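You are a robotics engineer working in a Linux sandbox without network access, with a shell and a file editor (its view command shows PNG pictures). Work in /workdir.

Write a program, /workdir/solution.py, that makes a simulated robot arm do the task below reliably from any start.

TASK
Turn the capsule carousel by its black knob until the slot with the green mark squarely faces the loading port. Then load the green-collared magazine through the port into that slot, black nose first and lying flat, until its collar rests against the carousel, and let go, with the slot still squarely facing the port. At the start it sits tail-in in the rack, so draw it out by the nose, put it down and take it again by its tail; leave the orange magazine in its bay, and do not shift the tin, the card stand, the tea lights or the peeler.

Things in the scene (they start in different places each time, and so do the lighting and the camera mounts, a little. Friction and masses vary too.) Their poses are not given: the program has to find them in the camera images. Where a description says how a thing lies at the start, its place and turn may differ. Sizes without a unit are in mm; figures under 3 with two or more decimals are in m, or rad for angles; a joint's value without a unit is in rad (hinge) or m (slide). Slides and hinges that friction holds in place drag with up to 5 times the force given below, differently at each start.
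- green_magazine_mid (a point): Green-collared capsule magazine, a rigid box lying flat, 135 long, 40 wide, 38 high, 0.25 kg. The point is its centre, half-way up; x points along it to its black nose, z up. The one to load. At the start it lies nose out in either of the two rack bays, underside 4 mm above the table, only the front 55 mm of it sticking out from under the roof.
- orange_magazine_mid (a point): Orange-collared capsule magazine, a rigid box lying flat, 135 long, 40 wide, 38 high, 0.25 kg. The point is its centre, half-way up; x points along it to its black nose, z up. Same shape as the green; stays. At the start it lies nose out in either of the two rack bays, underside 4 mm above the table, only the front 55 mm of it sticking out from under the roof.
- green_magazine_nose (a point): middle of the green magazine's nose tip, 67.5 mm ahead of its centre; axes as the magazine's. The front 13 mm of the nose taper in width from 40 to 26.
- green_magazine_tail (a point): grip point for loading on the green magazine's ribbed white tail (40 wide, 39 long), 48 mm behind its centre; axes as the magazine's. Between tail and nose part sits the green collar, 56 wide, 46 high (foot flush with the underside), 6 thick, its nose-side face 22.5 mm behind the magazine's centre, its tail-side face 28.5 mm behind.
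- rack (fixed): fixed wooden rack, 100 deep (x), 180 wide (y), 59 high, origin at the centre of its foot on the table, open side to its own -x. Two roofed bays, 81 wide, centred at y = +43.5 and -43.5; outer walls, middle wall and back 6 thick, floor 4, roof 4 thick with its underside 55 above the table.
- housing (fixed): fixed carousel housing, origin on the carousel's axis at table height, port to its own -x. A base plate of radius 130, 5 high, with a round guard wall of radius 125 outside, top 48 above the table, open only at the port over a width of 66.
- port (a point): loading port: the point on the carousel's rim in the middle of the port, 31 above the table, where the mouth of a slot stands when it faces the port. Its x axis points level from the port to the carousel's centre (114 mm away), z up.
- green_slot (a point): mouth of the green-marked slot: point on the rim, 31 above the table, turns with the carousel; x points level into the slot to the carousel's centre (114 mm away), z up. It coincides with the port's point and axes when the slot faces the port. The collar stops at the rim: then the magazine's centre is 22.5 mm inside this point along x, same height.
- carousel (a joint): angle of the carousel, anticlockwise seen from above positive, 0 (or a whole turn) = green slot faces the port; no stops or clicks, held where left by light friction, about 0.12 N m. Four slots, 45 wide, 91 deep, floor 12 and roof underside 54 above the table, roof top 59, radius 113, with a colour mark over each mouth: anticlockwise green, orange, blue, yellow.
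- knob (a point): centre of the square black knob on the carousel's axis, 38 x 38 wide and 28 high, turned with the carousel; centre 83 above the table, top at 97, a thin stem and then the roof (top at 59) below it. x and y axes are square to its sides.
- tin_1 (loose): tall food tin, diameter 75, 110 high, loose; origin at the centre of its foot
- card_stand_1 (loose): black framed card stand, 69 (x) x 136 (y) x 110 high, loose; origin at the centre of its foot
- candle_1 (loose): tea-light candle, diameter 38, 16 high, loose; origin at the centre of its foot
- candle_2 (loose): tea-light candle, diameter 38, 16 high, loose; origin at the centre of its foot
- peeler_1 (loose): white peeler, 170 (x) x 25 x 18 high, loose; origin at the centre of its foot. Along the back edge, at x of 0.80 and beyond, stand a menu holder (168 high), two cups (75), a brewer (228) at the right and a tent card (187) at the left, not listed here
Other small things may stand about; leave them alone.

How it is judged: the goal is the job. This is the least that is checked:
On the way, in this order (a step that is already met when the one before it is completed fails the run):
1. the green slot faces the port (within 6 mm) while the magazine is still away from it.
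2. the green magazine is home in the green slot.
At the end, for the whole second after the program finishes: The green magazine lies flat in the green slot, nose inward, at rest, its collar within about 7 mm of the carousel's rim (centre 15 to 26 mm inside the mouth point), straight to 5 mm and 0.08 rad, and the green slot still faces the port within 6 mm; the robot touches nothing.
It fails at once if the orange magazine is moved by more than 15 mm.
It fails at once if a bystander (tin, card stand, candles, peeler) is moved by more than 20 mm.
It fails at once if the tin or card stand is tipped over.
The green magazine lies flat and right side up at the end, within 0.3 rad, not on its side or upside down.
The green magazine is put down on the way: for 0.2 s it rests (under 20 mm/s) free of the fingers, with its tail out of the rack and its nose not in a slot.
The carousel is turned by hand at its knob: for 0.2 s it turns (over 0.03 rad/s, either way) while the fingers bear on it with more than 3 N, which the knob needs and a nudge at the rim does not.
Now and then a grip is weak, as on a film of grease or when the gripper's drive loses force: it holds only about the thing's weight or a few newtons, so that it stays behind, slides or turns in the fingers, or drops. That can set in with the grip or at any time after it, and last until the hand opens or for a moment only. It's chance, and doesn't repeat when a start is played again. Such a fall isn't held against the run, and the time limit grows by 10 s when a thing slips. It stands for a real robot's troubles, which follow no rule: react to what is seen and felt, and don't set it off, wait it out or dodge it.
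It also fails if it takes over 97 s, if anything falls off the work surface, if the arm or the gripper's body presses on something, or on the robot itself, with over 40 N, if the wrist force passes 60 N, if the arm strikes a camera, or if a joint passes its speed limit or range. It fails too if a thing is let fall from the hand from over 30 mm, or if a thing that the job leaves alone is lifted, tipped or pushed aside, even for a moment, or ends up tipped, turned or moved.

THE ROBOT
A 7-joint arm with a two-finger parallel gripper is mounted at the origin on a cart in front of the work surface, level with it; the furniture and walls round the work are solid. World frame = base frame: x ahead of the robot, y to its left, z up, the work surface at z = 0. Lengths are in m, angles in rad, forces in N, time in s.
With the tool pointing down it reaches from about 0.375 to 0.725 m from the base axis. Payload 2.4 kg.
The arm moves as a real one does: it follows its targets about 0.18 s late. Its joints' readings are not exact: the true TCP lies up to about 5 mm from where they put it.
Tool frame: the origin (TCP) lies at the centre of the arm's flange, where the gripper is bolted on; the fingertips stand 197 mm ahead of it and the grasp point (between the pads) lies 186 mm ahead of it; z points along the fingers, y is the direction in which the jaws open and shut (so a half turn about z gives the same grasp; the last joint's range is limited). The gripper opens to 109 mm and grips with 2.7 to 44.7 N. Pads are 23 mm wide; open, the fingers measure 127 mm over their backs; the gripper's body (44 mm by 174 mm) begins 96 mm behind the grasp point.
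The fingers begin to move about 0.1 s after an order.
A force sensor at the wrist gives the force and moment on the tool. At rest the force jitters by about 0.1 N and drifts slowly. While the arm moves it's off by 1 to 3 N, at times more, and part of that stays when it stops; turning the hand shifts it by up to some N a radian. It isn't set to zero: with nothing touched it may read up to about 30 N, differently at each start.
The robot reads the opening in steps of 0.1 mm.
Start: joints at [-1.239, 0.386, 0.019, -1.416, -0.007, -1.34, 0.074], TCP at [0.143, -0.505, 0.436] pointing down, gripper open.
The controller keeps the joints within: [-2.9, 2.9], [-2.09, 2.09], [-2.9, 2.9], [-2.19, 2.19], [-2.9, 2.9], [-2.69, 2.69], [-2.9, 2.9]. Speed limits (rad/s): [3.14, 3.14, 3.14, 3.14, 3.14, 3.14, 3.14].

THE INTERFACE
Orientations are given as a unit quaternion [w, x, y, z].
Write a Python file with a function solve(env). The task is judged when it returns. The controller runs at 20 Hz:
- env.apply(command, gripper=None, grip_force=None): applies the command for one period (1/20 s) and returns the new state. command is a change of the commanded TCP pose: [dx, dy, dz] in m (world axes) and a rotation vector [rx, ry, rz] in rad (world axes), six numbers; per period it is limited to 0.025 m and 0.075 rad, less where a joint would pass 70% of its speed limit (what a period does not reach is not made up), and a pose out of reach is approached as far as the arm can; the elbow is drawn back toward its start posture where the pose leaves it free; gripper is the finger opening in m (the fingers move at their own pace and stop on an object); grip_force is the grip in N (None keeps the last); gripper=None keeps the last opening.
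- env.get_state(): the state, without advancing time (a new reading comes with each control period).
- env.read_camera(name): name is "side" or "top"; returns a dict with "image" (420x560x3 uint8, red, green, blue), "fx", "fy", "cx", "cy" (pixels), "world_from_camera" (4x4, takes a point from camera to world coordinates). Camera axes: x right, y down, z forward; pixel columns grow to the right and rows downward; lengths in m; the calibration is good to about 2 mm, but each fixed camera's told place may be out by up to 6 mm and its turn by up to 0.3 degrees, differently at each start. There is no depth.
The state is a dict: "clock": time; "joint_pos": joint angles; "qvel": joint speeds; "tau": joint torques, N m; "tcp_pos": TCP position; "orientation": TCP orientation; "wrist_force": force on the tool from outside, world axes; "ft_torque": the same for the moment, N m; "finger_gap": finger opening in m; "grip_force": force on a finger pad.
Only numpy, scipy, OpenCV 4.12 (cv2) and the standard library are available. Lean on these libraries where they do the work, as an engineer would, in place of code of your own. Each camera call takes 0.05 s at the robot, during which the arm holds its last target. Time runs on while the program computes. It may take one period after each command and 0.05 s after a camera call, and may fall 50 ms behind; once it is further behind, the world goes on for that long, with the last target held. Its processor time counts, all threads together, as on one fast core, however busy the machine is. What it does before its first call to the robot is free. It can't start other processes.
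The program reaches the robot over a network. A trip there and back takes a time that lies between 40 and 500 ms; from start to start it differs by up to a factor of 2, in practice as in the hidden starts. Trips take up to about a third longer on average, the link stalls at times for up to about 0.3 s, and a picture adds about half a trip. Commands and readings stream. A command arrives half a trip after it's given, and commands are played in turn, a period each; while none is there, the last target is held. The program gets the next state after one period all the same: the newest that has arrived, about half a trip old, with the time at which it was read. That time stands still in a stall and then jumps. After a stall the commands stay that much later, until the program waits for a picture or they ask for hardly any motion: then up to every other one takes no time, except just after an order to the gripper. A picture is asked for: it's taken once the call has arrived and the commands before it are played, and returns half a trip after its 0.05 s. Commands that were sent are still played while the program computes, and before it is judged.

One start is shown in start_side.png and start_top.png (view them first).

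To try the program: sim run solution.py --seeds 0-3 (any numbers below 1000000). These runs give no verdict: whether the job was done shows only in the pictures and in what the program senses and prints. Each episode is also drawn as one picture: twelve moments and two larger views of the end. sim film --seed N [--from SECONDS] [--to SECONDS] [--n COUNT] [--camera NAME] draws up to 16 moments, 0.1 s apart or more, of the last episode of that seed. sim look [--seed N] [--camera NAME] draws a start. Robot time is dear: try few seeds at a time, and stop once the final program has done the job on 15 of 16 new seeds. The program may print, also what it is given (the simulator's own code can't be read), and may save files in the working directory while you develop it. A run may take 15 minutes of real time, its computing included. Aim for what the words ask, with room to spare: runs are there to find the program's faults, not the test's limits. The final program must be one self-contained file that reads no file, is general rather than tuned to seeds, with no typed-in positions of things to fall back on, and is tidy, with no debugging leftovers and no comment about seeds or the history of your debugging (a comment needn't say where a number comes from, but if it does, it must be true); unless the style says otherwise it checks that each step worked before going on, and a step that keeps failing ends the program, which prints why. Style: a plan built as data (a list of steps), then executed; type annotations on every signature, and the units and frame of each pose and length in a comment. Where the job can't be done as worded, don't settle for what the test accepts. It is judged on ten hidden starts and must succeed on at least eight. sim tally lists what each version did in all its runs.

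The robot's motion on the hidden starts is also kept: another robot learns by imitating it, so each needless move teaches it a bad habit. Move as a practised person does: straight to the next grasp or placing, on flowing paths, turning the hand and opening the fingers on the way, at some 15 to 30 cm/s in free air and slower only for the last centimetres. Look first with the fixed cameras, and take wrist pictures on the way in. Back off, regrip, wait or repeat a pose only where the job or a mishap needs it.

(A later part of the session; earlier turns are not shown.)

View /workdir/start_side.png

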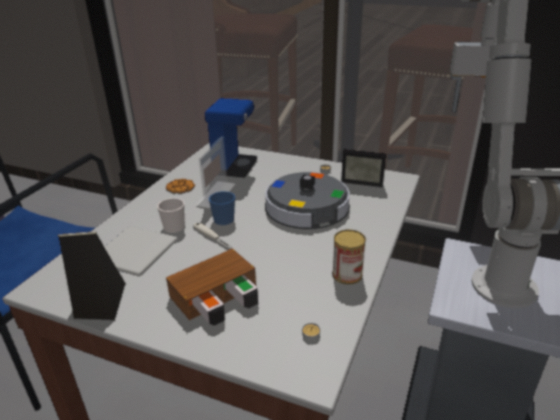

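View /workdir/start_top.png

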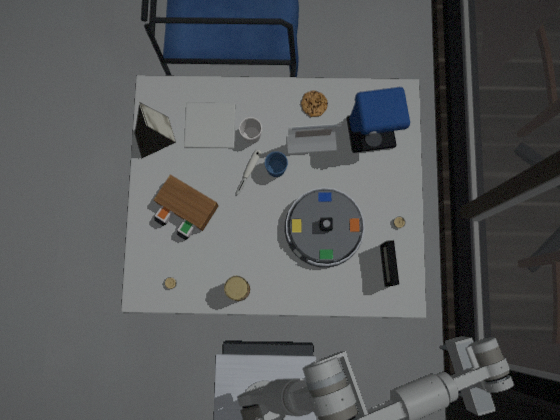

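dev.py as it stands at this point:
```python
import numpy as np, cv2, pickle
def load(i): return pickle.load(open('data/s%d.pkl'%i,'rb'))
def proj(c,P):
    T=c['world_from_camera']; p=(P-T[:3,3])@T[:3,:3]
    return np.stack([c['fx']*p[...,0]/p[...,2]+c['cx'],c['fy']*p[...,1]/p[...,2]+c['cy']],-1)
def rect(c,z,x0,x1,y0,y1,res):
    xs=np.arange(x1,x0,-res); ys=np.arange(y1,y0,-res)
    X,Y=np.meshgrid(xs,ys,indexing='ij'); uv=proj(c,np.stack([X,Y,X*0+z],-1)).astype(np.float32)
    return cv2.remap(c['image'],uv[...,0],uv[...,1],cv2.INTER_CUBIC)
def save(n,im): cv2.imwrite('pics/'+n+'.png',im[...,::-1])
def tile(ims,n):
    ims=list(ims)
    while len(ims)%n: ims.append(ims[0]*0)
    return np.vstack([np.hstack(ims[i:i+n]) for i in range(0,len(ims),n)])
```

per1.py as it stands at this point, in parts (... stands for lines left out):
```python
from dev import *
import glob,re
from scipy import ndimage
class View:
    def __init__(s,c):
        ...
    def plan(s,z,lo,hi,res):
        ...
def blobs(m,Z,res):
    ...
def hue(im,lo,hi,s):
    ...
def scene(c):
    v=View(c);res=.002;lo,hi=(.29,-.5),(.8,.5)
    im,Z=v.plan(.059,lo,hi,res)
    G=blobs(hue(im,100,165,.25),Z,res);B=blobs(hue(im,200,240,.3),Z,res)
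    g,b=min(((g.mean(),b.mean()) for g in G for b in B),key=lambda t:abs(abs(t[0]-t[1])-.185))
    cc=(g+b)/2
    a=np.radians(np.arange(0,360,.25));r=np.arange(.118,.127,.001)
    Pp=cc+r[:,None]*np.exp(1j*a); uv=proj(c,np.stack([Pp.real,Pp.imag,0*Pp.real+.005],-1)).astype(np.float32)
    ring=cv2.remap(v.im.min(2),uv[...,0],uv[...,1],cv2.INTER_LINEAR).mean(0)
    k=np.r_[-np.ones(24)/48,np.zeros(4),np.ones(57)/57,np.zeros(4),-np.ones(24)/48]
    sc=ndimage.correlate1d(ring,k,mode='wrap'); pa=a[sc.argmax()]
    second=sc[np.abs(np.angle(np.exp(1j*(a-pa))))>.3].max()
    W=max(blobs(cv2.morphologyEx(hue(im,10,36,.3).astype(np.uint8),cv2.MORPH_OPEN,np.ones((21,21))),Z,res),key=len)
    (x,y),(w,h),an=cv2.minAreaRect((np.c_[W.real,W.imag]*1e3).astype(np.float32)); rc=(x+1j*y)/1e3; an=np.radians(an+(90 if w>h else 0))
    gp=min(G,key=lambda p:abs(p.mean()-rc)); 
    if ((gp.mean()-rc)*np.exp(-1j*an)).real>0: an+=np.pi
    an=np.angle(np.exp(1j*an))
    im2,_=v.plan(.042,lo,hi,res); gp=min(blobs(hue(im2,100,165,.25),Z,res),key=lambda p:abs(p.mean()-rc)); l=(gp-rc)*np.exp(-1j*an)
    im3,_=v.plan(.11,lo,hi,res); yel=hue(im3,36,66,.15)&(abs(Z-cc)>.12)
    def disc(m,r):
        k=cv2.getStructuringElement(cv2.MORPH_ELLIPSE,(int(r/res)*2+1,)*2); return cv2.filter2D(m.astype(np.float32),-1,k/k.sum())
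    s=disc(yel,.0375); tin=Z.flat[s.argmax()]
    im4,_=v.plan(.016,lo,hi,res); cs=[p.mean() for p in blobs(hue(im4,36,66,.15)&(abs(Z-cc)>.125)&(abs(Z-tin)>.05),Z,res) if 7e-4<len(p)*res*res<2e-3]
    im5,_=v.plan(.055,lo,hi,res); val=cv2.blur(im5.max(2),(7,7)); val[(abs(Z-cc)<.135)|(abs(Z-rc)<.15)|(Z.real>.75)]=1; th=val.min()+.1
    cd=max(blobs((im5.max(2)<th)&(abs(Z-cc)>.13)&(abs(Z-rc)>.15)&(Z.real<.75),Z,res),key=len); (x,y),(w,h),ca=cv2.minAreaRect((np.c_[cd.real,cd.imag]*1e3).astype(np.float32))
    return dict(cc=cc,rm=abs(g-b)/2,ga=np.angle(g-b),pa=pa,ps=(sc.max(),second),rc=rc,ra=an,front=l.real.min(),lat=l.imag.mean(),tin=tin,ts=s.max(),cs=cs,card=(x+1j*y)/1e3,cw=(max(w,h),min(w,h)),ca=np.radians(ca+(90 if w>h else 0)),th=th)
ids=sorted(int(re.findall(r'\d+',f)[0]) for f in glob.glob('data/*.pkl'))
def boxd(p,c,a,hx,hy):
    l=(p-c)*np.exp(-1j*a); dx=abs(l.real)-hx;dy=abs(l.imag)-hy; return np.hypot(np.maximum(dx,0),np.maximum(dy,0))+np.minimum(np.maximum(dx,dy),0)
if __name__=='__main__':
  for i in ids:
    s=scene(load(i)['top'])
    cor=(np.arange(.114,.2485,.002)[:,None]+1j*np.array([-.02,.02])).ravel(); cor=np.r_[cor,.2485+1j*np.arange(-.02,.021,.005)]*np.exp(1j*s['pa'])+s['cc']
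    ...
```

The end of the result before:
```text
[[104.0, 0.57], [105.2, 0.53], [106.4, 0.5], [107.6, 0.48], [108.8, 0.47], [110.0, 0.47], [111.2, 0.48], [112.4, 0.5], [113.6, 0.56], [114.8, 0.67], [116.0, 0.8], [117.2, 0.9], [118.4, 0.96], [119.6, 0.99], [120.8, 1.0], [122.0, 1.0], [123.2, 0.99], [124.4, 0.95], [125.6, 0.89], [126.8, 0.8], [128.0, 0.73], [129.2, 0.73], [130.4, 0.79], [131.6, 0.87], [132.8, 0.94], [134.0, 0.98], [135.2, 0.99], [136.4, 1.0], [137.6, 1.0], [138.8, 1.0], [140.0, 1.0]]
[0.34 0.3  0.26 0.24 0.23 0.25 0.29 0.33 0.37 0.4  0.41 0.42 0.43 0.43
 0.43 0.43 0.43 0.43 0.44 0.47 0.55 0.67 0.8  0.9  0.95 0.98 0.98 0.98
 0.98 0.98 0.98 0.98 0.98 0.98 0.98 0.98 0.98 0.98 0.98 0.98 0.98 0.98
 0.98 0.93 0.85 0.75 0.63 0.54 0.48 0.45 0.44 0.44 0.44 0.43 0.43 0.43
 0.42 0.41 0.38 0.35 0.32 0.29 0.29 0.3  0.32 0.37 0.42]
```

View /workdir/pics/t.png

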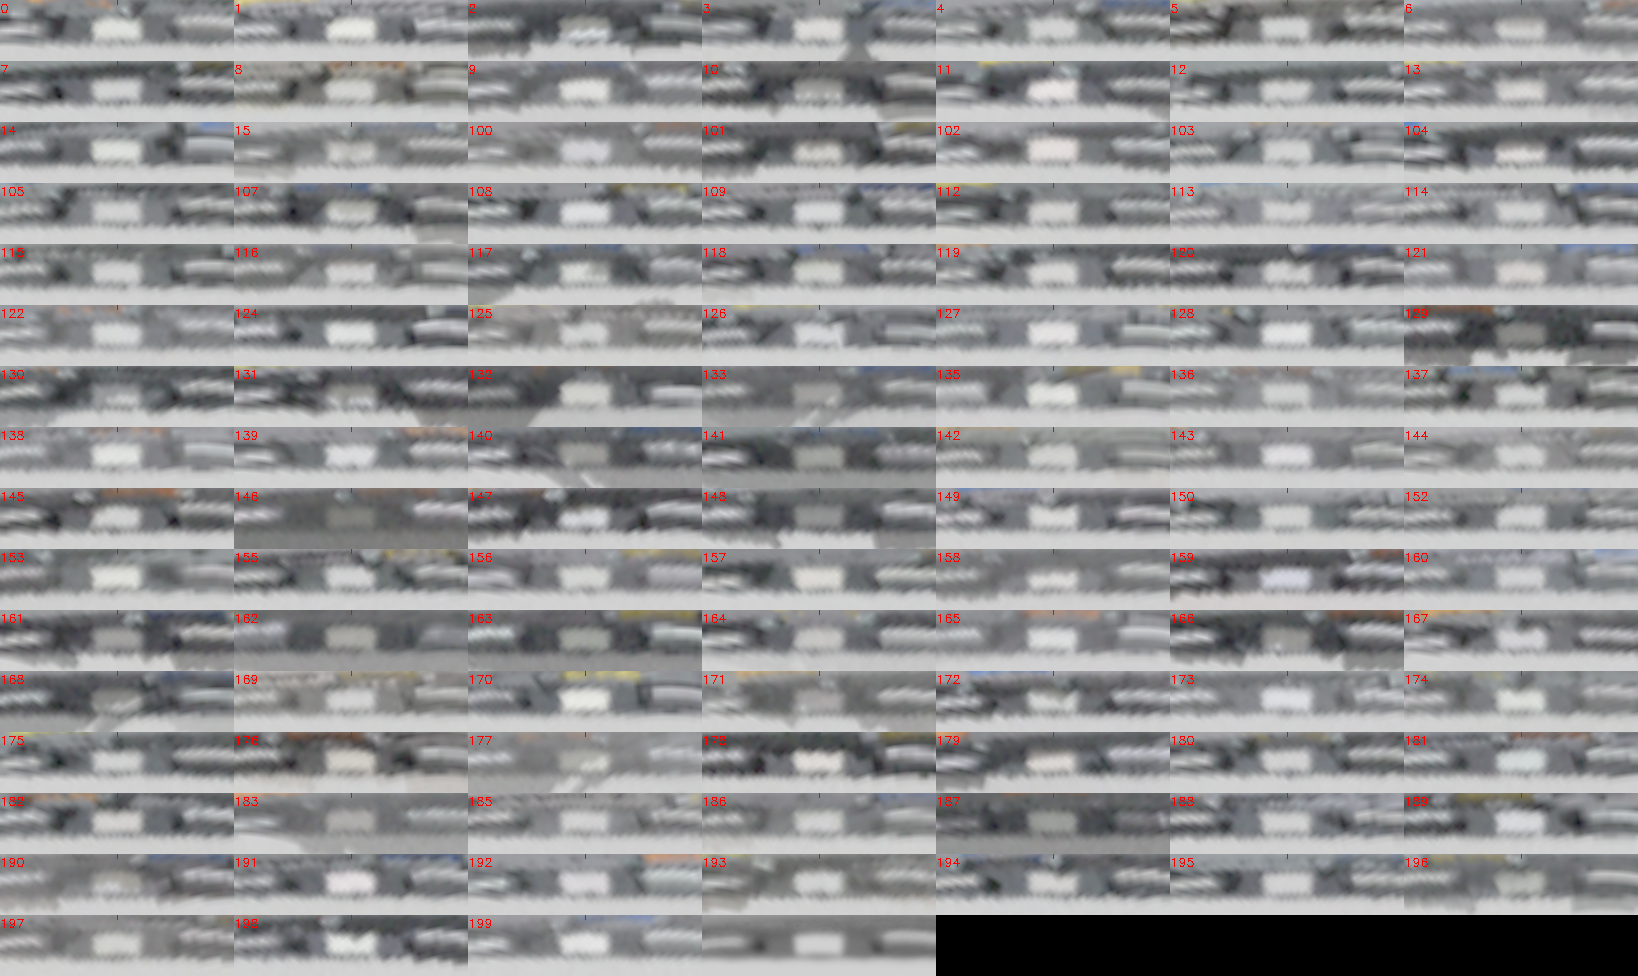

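```bash
cd /workdir; mkdir -p src; cat > src/a_head.py <<'E'
"""Turn the capsule carousel to its green slot and load the green magazine into it.

Units are m, rad, N and s throughout. A point on the table is a complex number x + iy, and a
pose is an array [x, y, heading]. Heights are measured from the table.

Frames:
  scene  the world frame as the top camera's told calibration has it; all seeing and planning
  robot  the world frame as the joint readings have it: scene + Arm.offset, felt at the knob
  own    a thing's own frame (magazine: origin at its centre, x towards the nose)

The magazine is carried about a centimetre above the table, round whatever stands there, so
that a failing grip leaves it lying flat and it can simply be taken again.
"""

from collections import Counter
from dataclasses import dataclass, field
from itertools import product
from typing import Any, Callable, Optional, Sequence

import cv2
import numpy as np
from scipy import interpolate, linalg, ndimage, optimize, sparse
from scipy.spatial.transform import Rotation

cv2.setNumThreads(1)

# Where the cameras search and the magazine may go: two corners, m, scene frame.
WORK_AREA = (0.29 - 0.49j, 0.80 + 0.49j)

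# Magazine: m, own frame.
HALF_LENGTH, HALF_WIDTH, HEIGHT = 0.0675, 0.020, 0.038
TAPER_START, TIP_HALF_WIDTH = 0.0545, 0.013
COLLAR_BACK, COLLAR_FRONT, COLLAR_HALF_WIDTH, COLLAR_HEIGHT = -0.0285, -0.0225, 0.028, 0.046
LABEL_BACK, LABEL_FRONT, LABEL_HALF_WIDTH = -0.014, 0.046, 0.013
NOSE_GRIP, TAIL_GRIP = 0.036, -0.049  # x of the pads' middle
NOSE_GRIP_HEIGHT, TAIL_GRIP_HEIGHT = 0.026, 0.025  # grasp point above the underside

# Rack: m, own frame (open side to -x).
RACK_HALF_DEPTH, RACK_HALF_WIDTH, RACK_HEIGHT = 0.050, 0.090, 0.059
RACK_FLOOR, RACK_WALL, BAY_OFFSET, STICK_OUT = 0.004, 0.006, 0.0435, 0.055

# Carousel and housing: m, from the axis or above the table.
RIM_RADIUS, GUARD_RADIUS, PLATE_RADIUS, MARK_RADIUS = 0.114, 0.125, 0.130, 0.092
PLATE_HEIGHT, SLOT_FLOOR, ROOF_HEIGHT, KNOB_HEIGHT = 0.005, 0.012, 0.059, 0.083
SLOT_HALF_WIDTH, PORT_HALF_WIDTH, KNOB_WIDTH = 0.0225, 0.033, 0.038
HOME_DEPTH = HALF_LENGTH - COLLAR_FRONT  # of the nose, past the rim, with the collar against it

# Bystanders: m.
TIN_RADIUS, TIN_HEIGHT, CANDLE_RADIUS, CANDLE_HEIGHT = 0.0375, 0.110, 0.019, 0.016
STAND_HALF_DEPTH, STAND_HALF_WIDTH, STAND_HEIGHT = 0.0345, 0.068, 0.110

# Robot: m unless marked.
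PERIOD = 0.05  # s
TOOL_LENGTH = 0.186  # flange to grasp point
FINGER_HALF_WIDTH, FINGER_THICKNESS = 0.013, 0.009
REACH = (0.380, 0.720)  # of the grasp point from the base axis
WRIST_RANGE = 2.80  # rad, of the hand's yaw either side of the arm's own direction
KNOB_OPENING, NOSE_OPENING, TAIL_OPENING = 0.080, 0.068, 0.062
FIRM_GRIP, SOFT_GRIP = 44.0, 8.0  # N

# Hue ranges, degrees.
GREEN, BLUE, ORANGE, YELLOW = (95, 170), (195, 245), (8, 46), (42, 75)
WOOD, BRASS = (8, 36), (35, 70)
MARK_HUES = (GREEN, ORANGE, BLUE, YELLOW)  # anticlockwise round the carousel


class Mishap(Exception):
    """A move went wrong in a way that letting go, looking and trying again may mend."""


class Impossible(Exception):
    """The job cannot be done from here without breaking its rules."""


def wrap(angle: Any) -> Any:
    """The angle (rad) brought into -pi..pi."""
    return (angle + np.pi) % (2 * np.pi) - np.pi


def make_pose(point: complex, heading: float) -> np.ndarray:
    """Pose from a point (m) and a heading (rad) in the same frame."""
    return np.array([point.real, point.imag, heading])


def place(pose: np.ndarray, own: Any = 0j) -> Any:
    """Points (m) in the own frame of a pose, or of several, given in the pose's frame."""
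    return pose[..., 0] + 1j * pose[..., 1] + own * np.exp(1j * pose[..., 2])


def relative(pose: np.ndarray, points: Any) -> Any:
    """The inverse of place: points (m) given in the own frame of the pose."""
    return (points - place(pose)) * np.exp(-1j * pose[..., 2])


def rectangle(back: float, front: float, half_width: float) -> np.ndarray:
    """Corners (m) of a rectangle that lies along the x axis."""
    return np.array([back, front, front, back]) + 1j * half_width * np.array([-1, -1, 1, 1])


def circle(radius: float) -> np.ndarray:
    """Points (m) round the origin."""
    return radius * np.exp(2j * np.pi * np.arange(24) / 24)


def grid(low: complex, high: complex, pitch: float) -> np.ndarray:
    """Points (m) that fill a rectangle: columns along x, rows along y."""
    return (np.arange(low.real, high.real + pitch / 2, pitch)
            + 1j * np.arange(low.imag, high.imag + pitch / 2, pitch)[:, None])


NOSE_OUTLINE = np.r_[rectangle(TAPER_START, TAPER_START, HALF_WIDTH)[[2, 1]],
                     rectangle(HALF_LENGTH, HALF_LENGTH, TIP_HALF_WIDTH)[[1, 2]]]
BODY_OUTLINE = rectangle(COLLAR_FRONT, TAPER_START, HALF_WIDTH)
COLLAR_OUTLINE = rectangle(COLLAR_BACK, COLLAR_FRONT, COLLAR_HALF_WIDTH)
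TAIL_OUTLINE = rectangle(-HALF_LENGTH, COLLAR_BACK, HALF_WIDTH)
RACK_OUTLINE = rectangle(-RACK_HALF_DEPTH, RACK_HALF_DEPTH, RACK_HALF_WIDTH)


@dataclass
class Scene:
    """What is known of the table. Points in m, angles in rad, all in the scene frame."""

    axis: complex  # of the carousel
    port_angle: float  # direction from the axis to the port
    slot_angle: float  # direction from the axis to the green slot
    rack: np.ndarray  # pose
    magazine: np.ndarray  # pose of the green one
    orange: np.ndarray  # pose of the orange one
    tin: complex
    stand: np.ndarray  # pose
    candles: list[complex]
    clutter: np.ndarray  # points on any other small things

    @property
    def port(self) -> np.ndarray:
        """Pose of the port: on the rim, heading for the axis."""
        return make_pose(self.axis + RIM_RADIUS * np.exp(1j * self.port_angle),
                         wrap(self.port_angle + np.pi))

    def at_port(self, depth: float, skew: float = 0.0, side: float = 0.0) -> np.ndarray:
        """Magazine pose, nose a depth (m) past the rim and to one side (m), at a skew (rad)."""
        heading = self.port[2] + skew
        return make_pose(place(self.port, 1j * side) + (depth - HALF_LENGTH) * np.exp(1j * heading),
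                         heading)

    def depth(self, pose: np.ndarray) -> Any:
        """How far (m) the nose of a magazine at the pose, or poses, is past the rim."""
        return RIM_RADIUS - np.abs(place(pose, HALF_LENGTH) - self.axis)

    def in_rack(self, pose: np.ndarray) -> Any:
        """Whether the tail of a magazine at the pose, or poses, is in or just at the rack."""
        tail = relative(self.rack, place(pose, -HALF_LENGTH))
        return (np.abs(tail.real) < RACK_HALF_DEPTH + 0.008) & (np.abs(tail.imag) < RACK_HALF_WIDTH)

    def floor(self, pose: np.ndarray) -> float:
        """Height (m) of what a magazine at the pose lies on."""
        if self.depth(pose) > 0.005:
            return SLOT_FLOOR
        on_rack_floor = self.in_rack(make_pose(place(pose, HALF_LENGTH), pose[2]))
        return RACK_FLOOR if on_rack_floor else 0.0


E
cat > src/b_vision.py <<'E'
# ---------------------------------------------------------------------------------- seeing

@dataclass
class Solid:
    """An upright convex prism, or a flat patch, as a camera would see it."""

    outline: np.ndarray  # m, scene frame
    bottom: float  # m above the table
    top: float  # m above the table
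    shade: float = 1.0  # 1 where it has the colour that is sought, 0 where not


class Picture:
    """One camera picture, its colours scaled so that the table is white."""

    def __init__(self, shot: dict, shift: complex = 0j) -> None:
        """shift (m) takes the camera's told place into the scene frame."""
        self.focal = np.array([shot["fx"], shot["fy"]])  # pixels
        self.centre = np.array([shot["cx"], shot["cy"]])  # pixels
        self.axes = shot["world_from_camera"][:3, :3]
        self.eye = shot["world_from_camera"][:3, 3] + [shift.real, shift.imag, 0.0]  # m, scene
        self.rgb = shot["image"].astype(np.float32)
        table = self.sample(self.rgb, grid(*WORK_AREA, 0.02), 0.0).reshape(-1, 3)
        self.rgb /= np.median(table[table.sum(1) >= np.median(table.sum(1))], axis=0)
        self.hsv = cv2.cvtColor(self.rgb, cv2.COLOR_RGB2HSV)

    def pixels(self, points: np.ndarray, height: Any) -> np.ndarray:
        """Column and row at which points (m, scene frame) at a height (m) appear."""
        rays = (np.stack(np.broadcast_arrays(points.real, points.imag, height), -1) - self.eye) @ self.axes
        return (self.focal * rays[..., :2] / rays[..., 2:] + self.centre).astype(np.float32)

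    def sample(self, image: np.ndarray, points: np.ndarray, height: float) -> np.ndarray:
        """The image's values at a 2D array of points (m, scene frame) at a height (m)."""
        return cv2.remap(image, self.pixels(points, height), None, cv2.INTER_LINEAR,
                         borderMode=cv2.BORDER_REPLICATE)

    def tint(self, hues: tuple[int, int], saturation: float) -> np.ndarray:
        """Image that is 1 in the hue range, fading to 0 from the saturation down to a third of it."""
        hue, strength, value = cv2.split(self.hsv)
        return (np.clip(1.5 * strength / saturation - 0.5, 0, 1)
                * ((hue > hues[0]) & (hue < hues[1]) & (strength * value > 0.04)))

    def silhouette(self, solid: Solid) -> np.ndarray:
        """The solid's outline in pixels."""
        corners = self.pixels(solid.outline, np.array([[solid.bottom], [solid.top]]))
        return cv2.convexHull(corners.reshape(-1, 2))[:, 0]

    def fit(self, image: np.ndarray, model: Callable[[np.ndarray], list[Solid]], guess: np.ndarray,
            hidden: Sequence[Solid] = ()) -> tuple[np.ndarray, float]:
        """Pose (scene frame) near the guess at which the model's drawing best matches the image.

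        The model lists its solids from back to front. Pixels on hidden solids are left out.
        Also returns the match, from 0 to 1.
        """
        outline = np.vstack([self.silhouette(solid) for solid in model(guess)])
        size = np.array(image.shape[::-1])
        low = np.clip(outline.min(0).astype(int) - 10, 0, size - 2)
        high = np.clip(outline.max(0).astype(int) + 10, low + 2, size)

        def draw(solids: Sequence[Solid]) -> np.ndarray:
            canvas = np.zeros(4 * (high - low)[::-1], np.uint8)
            for solid in solids:
                corners = (self.silhouette(solid) - low) * 4 + 1.5
                cv2.fillConvexPoly(canvas, np.round(corners * 16).astype(np.int32),
                                   255 * solid.shade, cv2.LINE_AA, 4)
            small = cv2.resize(canvas, tuple(high - low), interpolation=cv2.INTER_AREA)
            return cv2.GaussianBlur(small.astype(np.float32) / 255, (0, 0), 1.0)

        visible = draw(hidden) < 0.2
        seen = cv2.GaussianBlur(image[low[1]:high[1], low[0]:high[0]], (0, 0), 0.7)[visible]
        if seen.sum() < 15:
            return guess, 0.0
        unit = np.array([0.001, 0.001, 0.02])  # one difference step: m, m, rad

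        def misfit(steps: np.ndarray) -> np.ndarray:
            drawn = draw(model(guess + steps * unit))[visible]
            return drawn / (np.linalg.norm(drawn) + 1e-6) - seen / np.linalg.norm(seen)

        def slopes(steps: np.ndarray) -> np.ndarray:
            return np.stack([misfit(steps + d) - misfit(steps - d) for d in np.eye(3) / 2], 1)

        result = optimize.least_squares(misfit, np.zeros(3), slopes, x_scale=5.0, ftol=1e-3, max_nfev=15)
        drawn_anything = draw(model(guess + result.x * unit))[visible].sum() > 10
        return guess + result.x * unit, (1.0 - result.cost) * drawn_anything


MAP_PITCH = 0.002  # m
TABLE_MAP = grid(*WORK_AREA, MAP_PITCH)  # m, scene frame


def blobs(mask: np.ndarray, least: float, most: float = 1.0) -> list[np.ndarray]:
    """Points (m, scene frame) of each patch in a mask over TABLE_MAP with an area (m2) in range."""
    _, labels, stats, _ = cv2.connectedComponentsWithStats(mask.astype(np.uint8))
    areas = stats[:, cv2.CC_STAT_AREA] * MAP_PITCH ** 2
    return [TABLE_MAP[labels == k] for k in range(1, len(areas)) if least < areas[k] < most]


def box_pose(points: np.ndarray) -> np.ndarray:
    """Pose of the least rectangle round points (m), heading across its long sides."""
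    centre, size, degrees = cv2.minAreaRect(np.c_[points.real, points.imag].astype(np.float32))
    return np.array([*centre, np.radians(degrees + 90 * (size[0] > size[1]))])


def find_marks(picture: Picture, axis: complex, slot_angle: float) -> dict[int, complex]:
    """Middles (m, scene frame) of the colour marks in full view, by quarter turns from green."""
    pitch = 0.001  # m
    window = grid(-0.030 - 0.034j, 0.030 + 0.034j, pitch) + MARK_RADIUS
    marks = {}
    for quarter, hues in enumerate(MARK_HUES):
        points = axis + window * np.exp(1j * slot_angle) * 1j ** quarter
        weight = picture.sample(picture.tint(hues, 0.35), points, ROOF_HEIGHT)
        labels, count = ndimage.label(weight > 0.3)
        if count:
            weight *= labels == 1 + np.bincount(labels.ravel())[1:].argmax()
        if 0.9e-3 < weight.sum() * pitch ** 2 < 2.2e-3:
            marks[quarter] = (weight * points).sum() / weight.sum()
    return marks


def find_slot(picture: Picture, axis: complex) -> Optional[float]:
    """Direction (rad, scene frame) from the axis (m) to the green slot, if the marks show it."""
    angles = np.radians(np.arange(0, 360, 2))
    ring = axis + (MARK_RADIUS + np.array([[-0.008], [0.0], [0.008]])) * np.exp(1j * angles)
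    votes = sum(picture.sample(picture.tint(hues, 0.35), axis + (ring - axis) * 1j ** quarter, ROOF_HEIGHT)
                for quarter, hues in enumerate(MARK_HUES)).sum(0)
    rough = angles[ndimage.gaussian_filter1d(votes, 4, mode="wrap").argmax()]
    marks = find_marks(picture, axis, rough)
    if not marks:
        return None
    # A slanted view measures best across its line of sight, so trust the marks that move that way.
    spokes = np.array([mark - axis for mark in marks.values()])
    moved = picture.pixels(axis + spokes * np.exp(0.1j), ROOF_HEIGHT) - picture.pixels(axis + spokes, ROOF_HEIGHT)
    weights = (moved ** 2).sum(1)
    return float(np.angle((weights * spokes * (-1j) ** np.array(list(marks))).sum()))


def find_carousel(top: Picture) -> tuple[complex, float]:
    """The carousel's axis (m) and its green slot's direction (rad), scene frame."""
    greens, blues = (blobs(top.sample(top.tint(hues, 0.35), TABLE_MAP, ROOF_HEIGHT) > 0.5, 6e-4, 2.5e-3)
                     for hues in (GREEN, BLUE))
    for green, blue in product(greens, blues):
        span = green.mean() - blue.mean()
        if abs(abs(span) - 2 * MARK_RADIUS) < 0.012:
            marks = find_marks(top, blue.mean() + span / 2, np.angle(span))
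            if len(marks) == 4:
                axis = sum(marks.values()) / 4
                return axis, find_slot(top, axis)
    raise Mishap("the carousel's marks are not all in view")


def find_side_shift(shot: dict, axis: complex, slot_angle: float) -> complex:
    """The shift (m) that makes the side camera agree with the top one about the carousel."""
    shift = 0j
    for _ in range(3):
        marks = find_marks(Picture(shot, shift), axis, slot_angle)
        errors = np.array([axis + MARK_RADIUS * np.exp(1j * slot_angle) * 1j ** quarter - mark
                           for quarter, mark in marks.items()])
        if len(errors):
            shift += complex(np.median(errors.real), np.median(errors.imag))
    return shift


def find_port(pictures: Sequence[Picture], axis: complex) -> float:
    """Direction (rad, scene frame) from the axis (m) to the white strip on the port's sill."""
    angles = np.radians(np.arange(0, 360, 0.2))
    ring = axis + np.arange(0.117, 0.1245, 0.001)[:, None] * np.exp(1j * angles)
    strip, flank, blur = np.ones(61) / 61, -np.ones(25) / 25, np.zeros(10)  # steps of 0.2 degrees
    score = np.zeros(len(angles))
    for picture in pictures:
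        light = np.log(picture.sample(picture.rgb.min(2), ring, PLATE_HEIGHT) + 0.05).mean(0)
        sides = [ndimage.correlate1d(light, np.r_[left * flank, blur, strip, blur, (1 - left) * flank], mode="wrap")
                 for left in (0, 1)]
        score += np.maximum(sides[0] + sides[1] + np.minimum(*sides), 0)
    peak = angles[score.argmax()]
    weight = np.maximum(score - 0.7 * score.max(), 0) * (np.abs(wrap(angles - peak)) < 0.1)
    return float(np.angle((weight * np.exp(1j * angles)).sum()))


def find_rack(top: Picture, green_patches: list[np.ndarray]) -> np.ndarray:
    """Pose of the rack (scene frame); its open side is the one with a green patch (m) before it."""
    wood = top.tint(WOOD, 0.25)
    roof = cv2.morphologyEx(top.sample(wood, TABLE_MAP, RACK_HEIGHT), cv2.MORPH_OPEN,
                            cv2.getStructuringElement(cv2.MORPH_ELLIPSE, (21, 21)))
    found = blobs(roof > 0.5, 0.012, 0.03)
    if not found:
        raise Mishap("the rack is not in view")
    guess = box_pose(max(found, key=len))
    if min((relative(guess, patch.mean()) for patch in green_patches), key=abs).real > 0:
        guess[2] += np.pi
    mouth = Solid(place(guess, rectangle(-0.120, -0.040, RACK_HALF_WIDTH + 0.02)), RACK_HEIGHT, RACK_HEIGHT)
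    pose, match = top.fit(wood, lambda p: [Solid(place(p, RACK_OUTLINE), 0.0, RACK_HEIGHT)], guess, [mouth])
    if match < 0.95:
        raise Mishap("the rack is not seen clearly")
    return make_pose(place(pose), wrap(pose[2]))


def fit_magazine(picture: Picture, hues: tuple[int, int], guess: np.ndarray, floor: float,
                 hidden: Sequence[Solid]) -> tuple[np.ndarray, float]:
    """Pose (scene frame) and match of a magazine lying at a height (m), by its collar and label."""
    def model(pose: np.ndarray) -> list[Solid]:
        parts = [Solid(place(pose, TAIL_OUTLINE), floor, floor + HEIGHT, 0.0),
                 Solid(place(pose, COLLAR_OUTLINE), floor, floor + COLLAR_HEIGHT),
                 Solid(place(pose, BODY_OUTLINE), floor, floor + HEIGHT, 0.0),
                 Solid(place(pose, rectangle(LABEL_BACK, LABEL_FRONT, LABEL_HALF_WIDTH)),
                       floor + HEIGHT, floor + HEIGHT)]
        seen_from_tail = relative(pose, complex(*picture.eye[:2])).real < COLLAR_FRONT
        return [parts[k] for k in (2, 3, 1, 0)] if seen_from_tail else parts

    return picture.fit(picture.tint(hues, 0.45), model, guess, hidden)


def find_in_rack(top: Picture, rack: np.ndarray, hues: tuple[int, int], bay: float) -> tuple[np.ndarray, float]:
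    """Pose (scene frame) and match of a magazine that lies nose out in a bay (m, rack's y)."""
    guess = make_pose(place(rack, HALF_LENGTH - STICK_OUT - RACK_HALF_DEPTH + 1j * bay), rack[2] + np.pi)
    hidden = [Solid(place(rack, RACK_OUTLINE - 0.002), 0.0 if hues == ORANGE else RACK_HEIGHT, RACK_HEIGHT)]
    return fit_magazine(top, hues, guess, RACK_FLOOR, hidden)


def find_round_things(top: Picture, axis: complex, rack: np.ndarray) -> tuple[complex, list[complex]]:
    """Middles (m, scene frame) of the tin and of the tea lights."""
    brass = top.tint(BRASS, 0.2)
    on_rack = relative(rack, TABLE_MAP)
    free = (np.abs(TABLE_MAP - axis) > RIM_RADIUS) & ((np.abs(on_rack.real) > 0.055) | (np.abs(on_rack.imag) > 0.095))
    disc = cv2.getStructuringElement(cv2.MORPH_ELLIPSE, (2 * int(TIN_RADIUS / MAP_PITCH) + 1,) * 2)
    lids = cv2.filter2D(top.sample(brass, TABLE_MAP, TIN_HEIGHT) * free, -1, disc / disc.sum())
    if lids.max() < 0.7:
        raise Mishap("the tin is not in view")
    lid, _ = top.fit(brass, lambda p: [Solid(place(p) + circle(TIN_RADIUS), TIN_HEIGHT - 0.01, TIN_HEIGHT)],
                     make_pose(TABLE_MAP.flat[lids.argmax()], 0.0))
    wax = (top.sample(brass, TABLE_MAP, CANDLE_HEIGHT * 0.7) > 0.5) & free
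    candles = [patch.mean() for patch in blobs(wax & (np.abs(TABLE_MAP - place(lid)) > 0.05), 6e-4, 2e-3)]
    return place(lid), candles


def find_stand(top: Picture, axis: complex) -> np.ndarray:
    """Pose (scene frame) of the card stand: the darkest long thing off the carousel."""
    value = top.sample(top.hsv[..., 2].copy(), TABLE_MAP, STAND_HEIGHT / 2)
    value[np.abs(TABLE_MAP - axis) < PLATE_RADIUS] = 1.0
    darkest = cv2.blur(value, (7, 7)).min()
    for margin in (0.08, 0.12, 0.16, 0.20):
        for patch in blobs(cv2.medianBlur(value, 5) < darkest + margin, 2.5e-3, 7e-3):
            pose = box_pose(patch)
            own = relative(pose, patch)
            if np.ptp(own.real) < 0.05 and abs(np.ptp(own.imag) - 2 * STAND_HALF_WIDTH) < 0.015:
                return pose
    raise Mishap("the card stand is not seen clearly")


def find_clutter(top: Picture, known: Sequence[Solid]) -> np.ndarray:
    """Points (m, scene frame) on thin dark lines or colour that no known solid explains."""
    value = top.hsv[..., 2].copy()
    lines = cv2.morphologyEx(value, cv2.MORPH_BLACKHAT, np.ones((3, 3))) > 0.2
    marked = (lines | (top.hsv[..., 1] * value > 0.2)).astype(np.float32)
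    for solid in known:
        outline = np.round(top.silhouette(solid)).astype(np.int32)
        cv2.fillConvexPoly(marked, outline, 0.0)
        cv2.polylines(marked, [outline], True, 0.0, 9)
    points = np.concatenate([[], *blobs(top.sample(marked, TABLE_MAP, 0.01) > 0.3, 1e-4)])
    return np.unique(np.round(points, 2))


def furniture(scene: Scene) -> list[Solid]:
    """The rack, the tin and the card stand."""
    return [Solid(place(scene.rack, RACK_OUTLINE), 0.0, RACK_HEIGHT),
            Solid(scene.tin + circle(TIN_RADIUS), 0.0, TIN_HEIGHT),
            Solid(place(scene.stand, rectangle(-0.018, 0.018, STAND_HALF_WIDTH)), 0.0, STAND_HEIGHT)]


def read_scene(top_shot: dict, side_shot: dict) -> tuple[Scene, complex]:
    """The scene, and the side camera's shift (m) into its frame, with the arm out of the way."""
    top = Picture(top_shot)
    axis, slot_angle = find_carousel(top)
    side_shift = find_side_shift(side_shot, axis, slot_angle)
    port_angle = find_port([top, Picture(side_shot, side_shift)], axis)
    rack = find_rack(top, blobs(top.sample(top.tint(GREEN, 0.35), TABLE_MAP, HEIGHT) > 0.5, 3e-4))
    (magazine, match), bay = max(((find_in_rack(top, rack, GREEN, y), y) for y in (BAY_OFFSET, -BAY_OFFSET)),
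                                 key=lambda found: found[0][1])
    if match < 0.85:
        raise Mishap("the green magazine is not seen in the rack")
    orange, _ = find_in_rack(top, rack, ORANGE, -bay)
    orange = make_pose(place(orange, NOSE_GRIP) + NOSE_GRIP * np.exp(1j * rack[2]), rack[2] + np.pi)
    tin, candles = find_round_things(top, axis, rack)
    scene = Scene(axis, port_angle, slot_angle, rack, magazine, orange, tin, find_stand(top, axis),
                  candles, np.empty(0, complex))
    scene.clutter = find_clutter(top, [
        *furniture(scene), Solid(axis + circle(PLATE_RADIUS), 0.0, ROOF_HEIGHT),
        Solid(place(rack, RACK_OUTLINE - STICK_OUT), 0.0, HEIGHT),
        *(Solid(candle + circle(CANDLE_RADIUS), 0.0, CANDLE_HEIGHT) for candle in candles)])
    return scene, side_shift


E
cat > tper.py <<'E'
import time,sys,glob,re
from dev import load,save,tile,rect,proj
exec(open('src/a_head.py').read()+open('src/b_vision.py').read())
ids=sorted(int(re.findall(r'\d+',f)[0]) for f in glob.glob('data/*.pkl'))
blank=dict(load(0)['side']);blank['image']=blank['image']*0+100
S={}
for i in ids:
    d=load(i);t=time.process_time()
    try: s,sh=read_scene(d['top'],d.get('side',blank))
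    except Mishap as e: print(i,'FAIL',e);continue
    t=time.process_time()-t; S[i]=s.__dict__
    m=relative(s.rack,place(s.magazine));o=relative(s.rack,place(s.orange))
    x=''
    if 'side' in d:
        sd=Picture(d['side'],sh); x='shift %5.1f %5.1f slot d %.2f port top %.2f side %.2f'%(sh.real*1e3,sh.imag*1e3,np.degrees(wrap(find_slot(sd,s.axis)-s.slot_angle)),np.degrees(find_port([Picture(d['top'])],s.axis)-s.port_angle),np.degrees(find_port([sd],s.axis)-s.port_angle))
    print('%3d %.2fs pa %.1f mag %.1f %5.1f %4.1f or %.1f %5.1f cand %d clut %d'%(i,t,np.degrees(s.port_angle),m.real*1e3,m.imag*1e3,np.degrees(wrap(s.magazine[2]-s.rack[2]-np.pi)),o.real*1e3,o.imag*1e3,len(s.candles),len(s.clutter)),x)
import pickle;pickle.dump(S,open('log/scenes.pkl','wb'))
E
OMP_NUM_THREADS=1 python3 tper.py
```

```text
  0 0.14s pa 123.1 mag -41.0 -42.7  1.6 or -38.1  44.2 cand 2 clut 10 shift  11.2 -18.1 slot d 0.18 port top -0.06 side 0.07
  1 0.14s pa 143.2 mag -38.7 -42.7 -0.5 or -41.7  43.6 cand 2 clut 8 shift  -3.9   3.9 slot d 0.01 port top -0.09 side 0.09
  2 0.15s pa 155.7 mag -41.1  44.2 -0.7 or -38.5 -43.6 cand 2 clut 12 shift  -3.1  11.5 slot d -0.37 port top -0.19 side 0.25
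  3 0.14s pa 123.5 mag -39.8 -44.0  0.1 or -40.0  43.0 cand 2 clut 13 shift   1.5 -14.9 slot d 0.04 port top 2.00 side -1.33
  4 0.14s pa 125.7 mag -38.8  44.5 -0.1 or -38.0 -42.8 cand 2 clut 7 shift  -5.5  -8.6 slot d 0.58 port top -0.25 side 0.24
  5 0.15s pa 132.8 mag -36.6  44.4  1.5 or -38.4 -42.6 cand 2 clut 7 shift  -2.3  -1.1 slot d -0.20 port top 0.04 side -0.03
  6 0.15s pa 135.9 mag -40.7  41.3 -1.5 or -37.8 -41.9 cand 3 clut 4 shift   1.0  -1.8 slot d -0.53 port top -0.20 side 0.13
  7 0.15s pa 130.5 mag -39.7  43.1 -0.5 or -40.5 -44.4 cand 2 clut 0 shift   2.6  -1.1 slot d -0.12 port top -0.13 side 0.12
  8 0.14s pa 150.2 mag -40.2  43.6  0.5 or -41.2 -41.6 cand 3 clut 3 shift  -2.7  13.4 slot d 0.12 port top -0.21 side 0.27
  9 0.13s pa 127.9 mag -37.9 -43.2 -1.0 or -38.0  46.1 cand 2 clut 3 shift   0.8  -9.7 slot d 0.77 port top -0.33 side 0.53
 10 0.14s pa 149.5 mag -38.0 -40.9  0.3 or -40.3  43.8 cand 3 clut 0 shift  10.3 -22.0 slot d 0.28 port top -0.30 side 0.47
 11 0.14s pa 123.9 mag -39.9 -44.7  0.5 or -39.1  42.9 cand 2 clut 15 shift -21.5   2.2 slot d 0.78 port top -0.14 side 0.17
 12 0.13s pa 129.1 mag -40.2 -44.5 -1.9 or -37.7  41.4 cand 2 clut 6 shift  -1.6   1.5 slot d 0.45 port top -0.20 side 0.15
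 13 0.14s pa 131.8 mag -38.8 -42.6 -1.2 or -37.8  42.3 cand 2 clut 0 shift   9.3   2.9 slot d -0.23 port top -0.19 side 0.16
 14 0.15s pa 152.7 mag -39.0 -44.7 -0.2 or -40.3  44.9 cand 2 clut 5 shift  -6.6   4.6 slot d -0.58 port top -0.17 side 0.20
 15 0.13s pa 124.7 mag -36.9 -45.0  1.5 or -36.9  44.3 cand 3 clut 5 shift   4.1  -2.2 slot d 0.05 port top -0.12 side 0.09
100 0.14s pa 123.9 mag -39.5  45.4  0.7 or -38.2 -44.3 cand 2 clut 10 
101 0.14s pa 143.4 mag -39.9  44.1  0.7 or -41.6 -42.2 cand 2 clut 10 
102 0.14s pa 132.8 mag -38.4 -42.4  0.3 or -40.5  40.3 cand 2 clut 4 
103 0.14s pa 152.3 mag -38.9  42.9 -0.0 or -37.6 -44.0 cand 3 clut 0 
104 0.14s pa 127.2 mag -38.0 -44.0  2.9 or -38.7  42.2 cand 2 clut 4 
105 0.14s pa 139.9 mag -40.6 -45.1 -1.4 or -41.0  43.5 cand 2 clut 7 
107 0.14s pa 147.7 mag -40.9 -42.8 -1.0 or -38.4  42.3 cand 2 clut 16 
108 0.14s pa 134.6 mag -38.4  44.3  0.8 or -41.0 -41.0 cand 2 clut 11 
109 0.14s pa 134.0 mag -39.7 -43.5  0.4 or -37.5  44.5 cand 2 clut 0 
112 0.14s pa 123.2 mag -38.5 -42.5  0.2 or -38.9  42.3 cand 2 clut 11 
113 0.15s pa 143.3 mag -37.9  43.2  0.9 or -40.9 -45.9 cand 2 clut 0 
114 0.14s pa 146.8 mag -40.5 -44.4  0.6 or -40.8  41.1 cand 3 clut 14 
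115 FAIL the card stand is not seen clearly
116 0.14s pa 155.4 mag -39.2  42.8  2.8 or -37.7 -46.4 cand 2 clut 4 
117 0.14s pa 134.5 mag -39.2  44.4 -0.8 or -38.2 -41.9 cand 2 clut 34 
118 0.14s pa 130.1 mag -37.6  40.6 -0.5 or -40.3 -44.0 cand 2 clut 5 
119 0.15s pa 127.5 mag -38.2 -42.5  0.8 or -37.8  42.6 cand 2 clut 11 
120 0.16s pa 145.1 mag -41.6 -43.4 -0.6 or -39.3  41.6 cand 3 clut 4 
121 0.16s pa 142.2 mag -39.7 -43.0  1.6 or -41.6  43.7 cand 2 clut 0 
122 0.15s pa 129.5 mag -37.9  39.2 -1.5 or -41.3 -43.0 cand 2 clut 0 
124 0.16s pa 148.4 mag -39.9  40.9 -0.0 or -41.0 -43.4 cand 2 clut 7 
125 0.17s pa 128.7 mag -37.8 -47.2 -1.7 or -41.3  42.2 cand 2 clut 28 
126 0.16s pa 156.0 mag -39.5 -47.0 -3.4 or -42.1  44.2 cand 2 clut 13 
127 0.16s pa 154.4 mag -40.6  44.8  2.9 or -39.8 -42.8 cand 2 clut 6 
128 0.16s pa 136.8 mag -39.6  45.2  0.9 or -39.4 -45.8 cand 2 clut 0 
129 0.15s pa 153.4 mag -40.2  41.8 -1.6 or -39.3 -43.2 cand 2 clut 0 
130 0.15s pa 136.8 mag -40.4 -42.1  0.9 or -41.7  42.8 cand 2 clut 0 
131 0.16s pa 127.5 mag -40.7 -43.5  1.6 or -38.3  43.2 cand 2 clut 10 
132 0.15s pa 152.7 mag -38.3 -43.3 -1.1 or -41.3  44.8 cand 2 clut 0 
133 0.15s pa 142.7 mag -38.1 -44.9 -0.6 or -38.5  43.5 cand 2 clut 17 
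135 0.15s pa 156.6 mag -38.6  43.5 -1.7 or -38.6 -45.3 cand 2 clut 0 
136 FAIL the card stand is not seen clearly
137 0.14s pa 144.2 mag -39.8  44.7  1.0 or -40.7 -45.5 cand 2 clut 6 
138 0.15s pa 154.9 mag -38.0  42.9  0.7 or -41.0 -43.8 cand 2 clut 0 
139 0.15s pa 125.1 mag -36.7 -44.0 -0.2 or -38.0  41.4 cand 2 clut 0 
140 0.15s pa 130.1 mag -39.0 -43.3 -1.9 or -37.2  42.7 cand 2 clut 0 
141 0.15s pa 129.0 mag -38.2 -43.0 -1.1 or -39.0  45.3 cand 2 clut 0 
142 0.15s pa 155.8 mag -38.5 -43.2 -0.9 or -39.8  42.6 cand 2 clut 0 
143 0.14s pa 145.1 mag -37.2 -42.8  0.1 or -40.2  42.1 cand 2 clut 6 
144 0.15s pa 125.7 mag -40.8  40.5 -0.9 or -40.7 -44.8 cand 3 clut 15 
145 0.15s pa 130.4 mag -38.9 -46.3 -1.6 or -38.8  42.4 cand 2 clut 0 
146 0.15s pa 134.1 mag -40.8  44.0 -1.2 or -40.0 -43.4 cand 2 clut 16 
147 0.15s pa 142.1 mag -41.6 -45.7 -1.5 or -41.4  44.7 cand 2 clut 0 
148 0.15s pa 145.8 mag -38.1  43.3  2.1 or -40.7 -45.7 cand 2 clut 9 
149 0.14s pa 148.0 mag -38.1  44.3  0.1 or -38.9 -45.7 cand 2 clut 3 
150 0.15s pa 134.4 mag -38.1 -44.6  0.5 or -39.4  43.8 cand 2 clut 14 
152 0.15s pa 141.2 mag -38.9  44.3  1.0 or -38.4 -46.5 cand 2 clut 8 
153 0.16s pa 152.4 mag -41.0  44.3 -2.6 or -38.6 -44.0 cand 2 clut 14 
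155 0.16s pa 144.8 mag -41.1 -44.2 -1.9 or -40.8  41.6 cand 2 clut 10 
156 0.15s pa 125.1 mag -39.3  45.1 -1.2 or -37.8 -43.9 cand 2 clut 0 
157 0.15s pa 129.2 mag -37.0 -43.1 -1.3 or -38.9  41.6 cand 2 clut 13 
158 0.15s pa 143.4 mag -40.1 -43.0 -0.5 or -37.3  44.2 cand 2 clut 0 
159 0.15s pa 133.4 mag -39.1 -44.3 -1.5 or -40.5  40.5 cand 2 clut 4 
160 0.15s pa 144.8 mag -39.4 -44.4 -1.1 or -39.9  41.8 cand 2 clut 7 
161 0.16s pa 131.3 mag -38.9  44.7  1.6 or -39.7 -45.3 cand 2 clut 13 
162 0.16s pa 150.7 mag -37.6  41.6 -1.8 or -37.7 -45.2 cand 2 clut 12 
163 0.14s pa 150.3 mag -39.3 -42.3  1.1 or -37.6  45.1 cand 2 clut 13 
164 0.15s pa 128.4 mag -41.6  42.2 -1.4 or -38.9 -42.4 cand 2 clut 8 
165 0.15s pa 155.2 mag -38.2 -42.9  0.1 or -37.4  44.3 cand 2 clut 5 
166 0.15s pa 130.5 mag -37.7  42.6  0.4 or -39.5 -40.3 cand 2 clut 6 
167 0.15s pa 127.8 mag -39.5  44.9  0.1 or -40.8 -42.4 cand 2 clut 14 
168 0.15s pa 151.1 mag -40.7 -45.3 -1.5 or -40.5  45.4 cand 2 clut 26 
169 0.15s pa 147.2 mag -39.7 -45.6 -1.5 or -41.0  44.0 cand 3 clut 0 
170 0.16s pa 155.8 mag -37.9  44.7 -1.6 or -40.3 -43.5 cand 2 clut 6 
171 FAIL the card stand is not seen clearly
172 0.16s pa 133.4 mag -37.2  40.3  0.2 or -40.0 -44.0 cand 2 clut 6 
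173 0.14s pa 139.8 mag -36.7  43.5  0.1 or -40.7 -44.2 cand 2 clut 0 
174 FAIL the card stand is not seen clearly
175 0.15s pa 124.0 mag -40.1  43.7  2.0 or -38.5 -41.8 cand 2 clut 16 
176 0.16s pa 152.6 mag -38.6  43.4  1.4 or -41.2 -42.4 cand 2 clut 6 
177 FAIL the card stand is not seen clearly
178 0.17s pa 149.1 mag -40.5  43.6 -1.7 or -37.7 -44.4 cand 2 clut 0 
179 0.17s pa 127.6 mag -37.5  42.5  0.5 or -40.5 -40.6 cand 2 clut 11 
180 0.17s pa 129.8 mag -37.9 -41.8  0.2 or -40.8  44.9 cand 2 clut 3 
181 0.17s pa 143.4 mag -40.1  42.5 -1.8 or -38.3 -43.1 cand 2 clut 0 
182 0.17s pa 132.6 mag -37.5 -42.3  0.6 or -37.2  41.1 cand 2 clut 8 
183 0.17s pa 125.6 mag -36.8 -41.4  1.7 or -38.5  45.7 cand 2 clut 0 
185 0.17s pa 136.0 mag -39.9 -43.0 -0.2 or -40.2  41.2 cand 3 clut 0 
186 0.17s pa 147.3 mag -39.3 -44.9 -0.1 or -38.1  45.3 cand 2 clut 12 
187 0.18s pa 132.8 mag -38.2 -45.3  1.3 or -42.1  44.1 cand 2 clut 4 
188 0.18s pa 144.0 mag -37.1 -42.9  0.6 or -38.6  43.7 cand 2 clut 11 
189 0.18s pa 151.4 mag -39.3  44.6  0.9 or -39.8 -45.8 cand 2 clut 4 
190 0.18s pa 145.0 mag -36.7 -43.3  0.5 or -37.5  42.7 cand 2 clut 0 
191 0.17s pa 136.4 mag -36.5 -43.8  0.4 or -38.5  43.3 cand 2 clut 0 
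192 0.18s pa 125.9 mag -41.6 -44.4 -0.4 or -41.6  44.4 cand 2 clut 8 
193 0.16s pa 127.1 mag -39.0 -44.2 -1.9 or -38.3  44.4 cand 2 clut 9 
194 0.15s pa 139.2 mag -38.9 -44.5 -0.1 or -40.1  45.1 cand 2 clut 10 
195 0.15s pa 132.7 mag -39.0 -43.9  0.4 or -40.2  42.4 cand 2 clut 58 
196 0.15s pa 154.4 mag -36.9  44.3  0.4 or -38.6 -41.7 cand 3 clut 10 
197 0.15s pa 142.2 mag -40.5  42.6 -1.3 or -40.4 -45.5 cand 2 clut 11 
198 0.14s pa 141.8 mag -37.7  43.0 -1.0 or -39.0 -42.3 cand 2 clut 0 
199 0.14s pa 127.2 mag -39.4  43.7 -2.6 or -36.6 -43.4 cand 2 clut 0
```

```bash
cd /workdir; cat > t1.py <<'E'
from dev import *
exec(open('src/a_head.py').read()+open('src/b_vision.py').read())
S=pickle.load(open('log/scenes.pkl','rb'));ims=[]
for i in (115,136,171,174,177,195,117,168,125):
    c=load(i)['top'];im=np.clip(rect(c,0.01,.28,.82,-.5,.5,.0016)*1.3,0,255).astype(np.uint8)
    if i in S:
        for p in S[i]['clutter']: cv2.circle(im,(int((.5-p.imag)/.0016),int((.82-p.real)/.0016)),2,(255,0,255),-1)
    ims.append(im)
save('t',tile(ims,3))
E
python3 t1.py
```

View /workdir/pics/t.png

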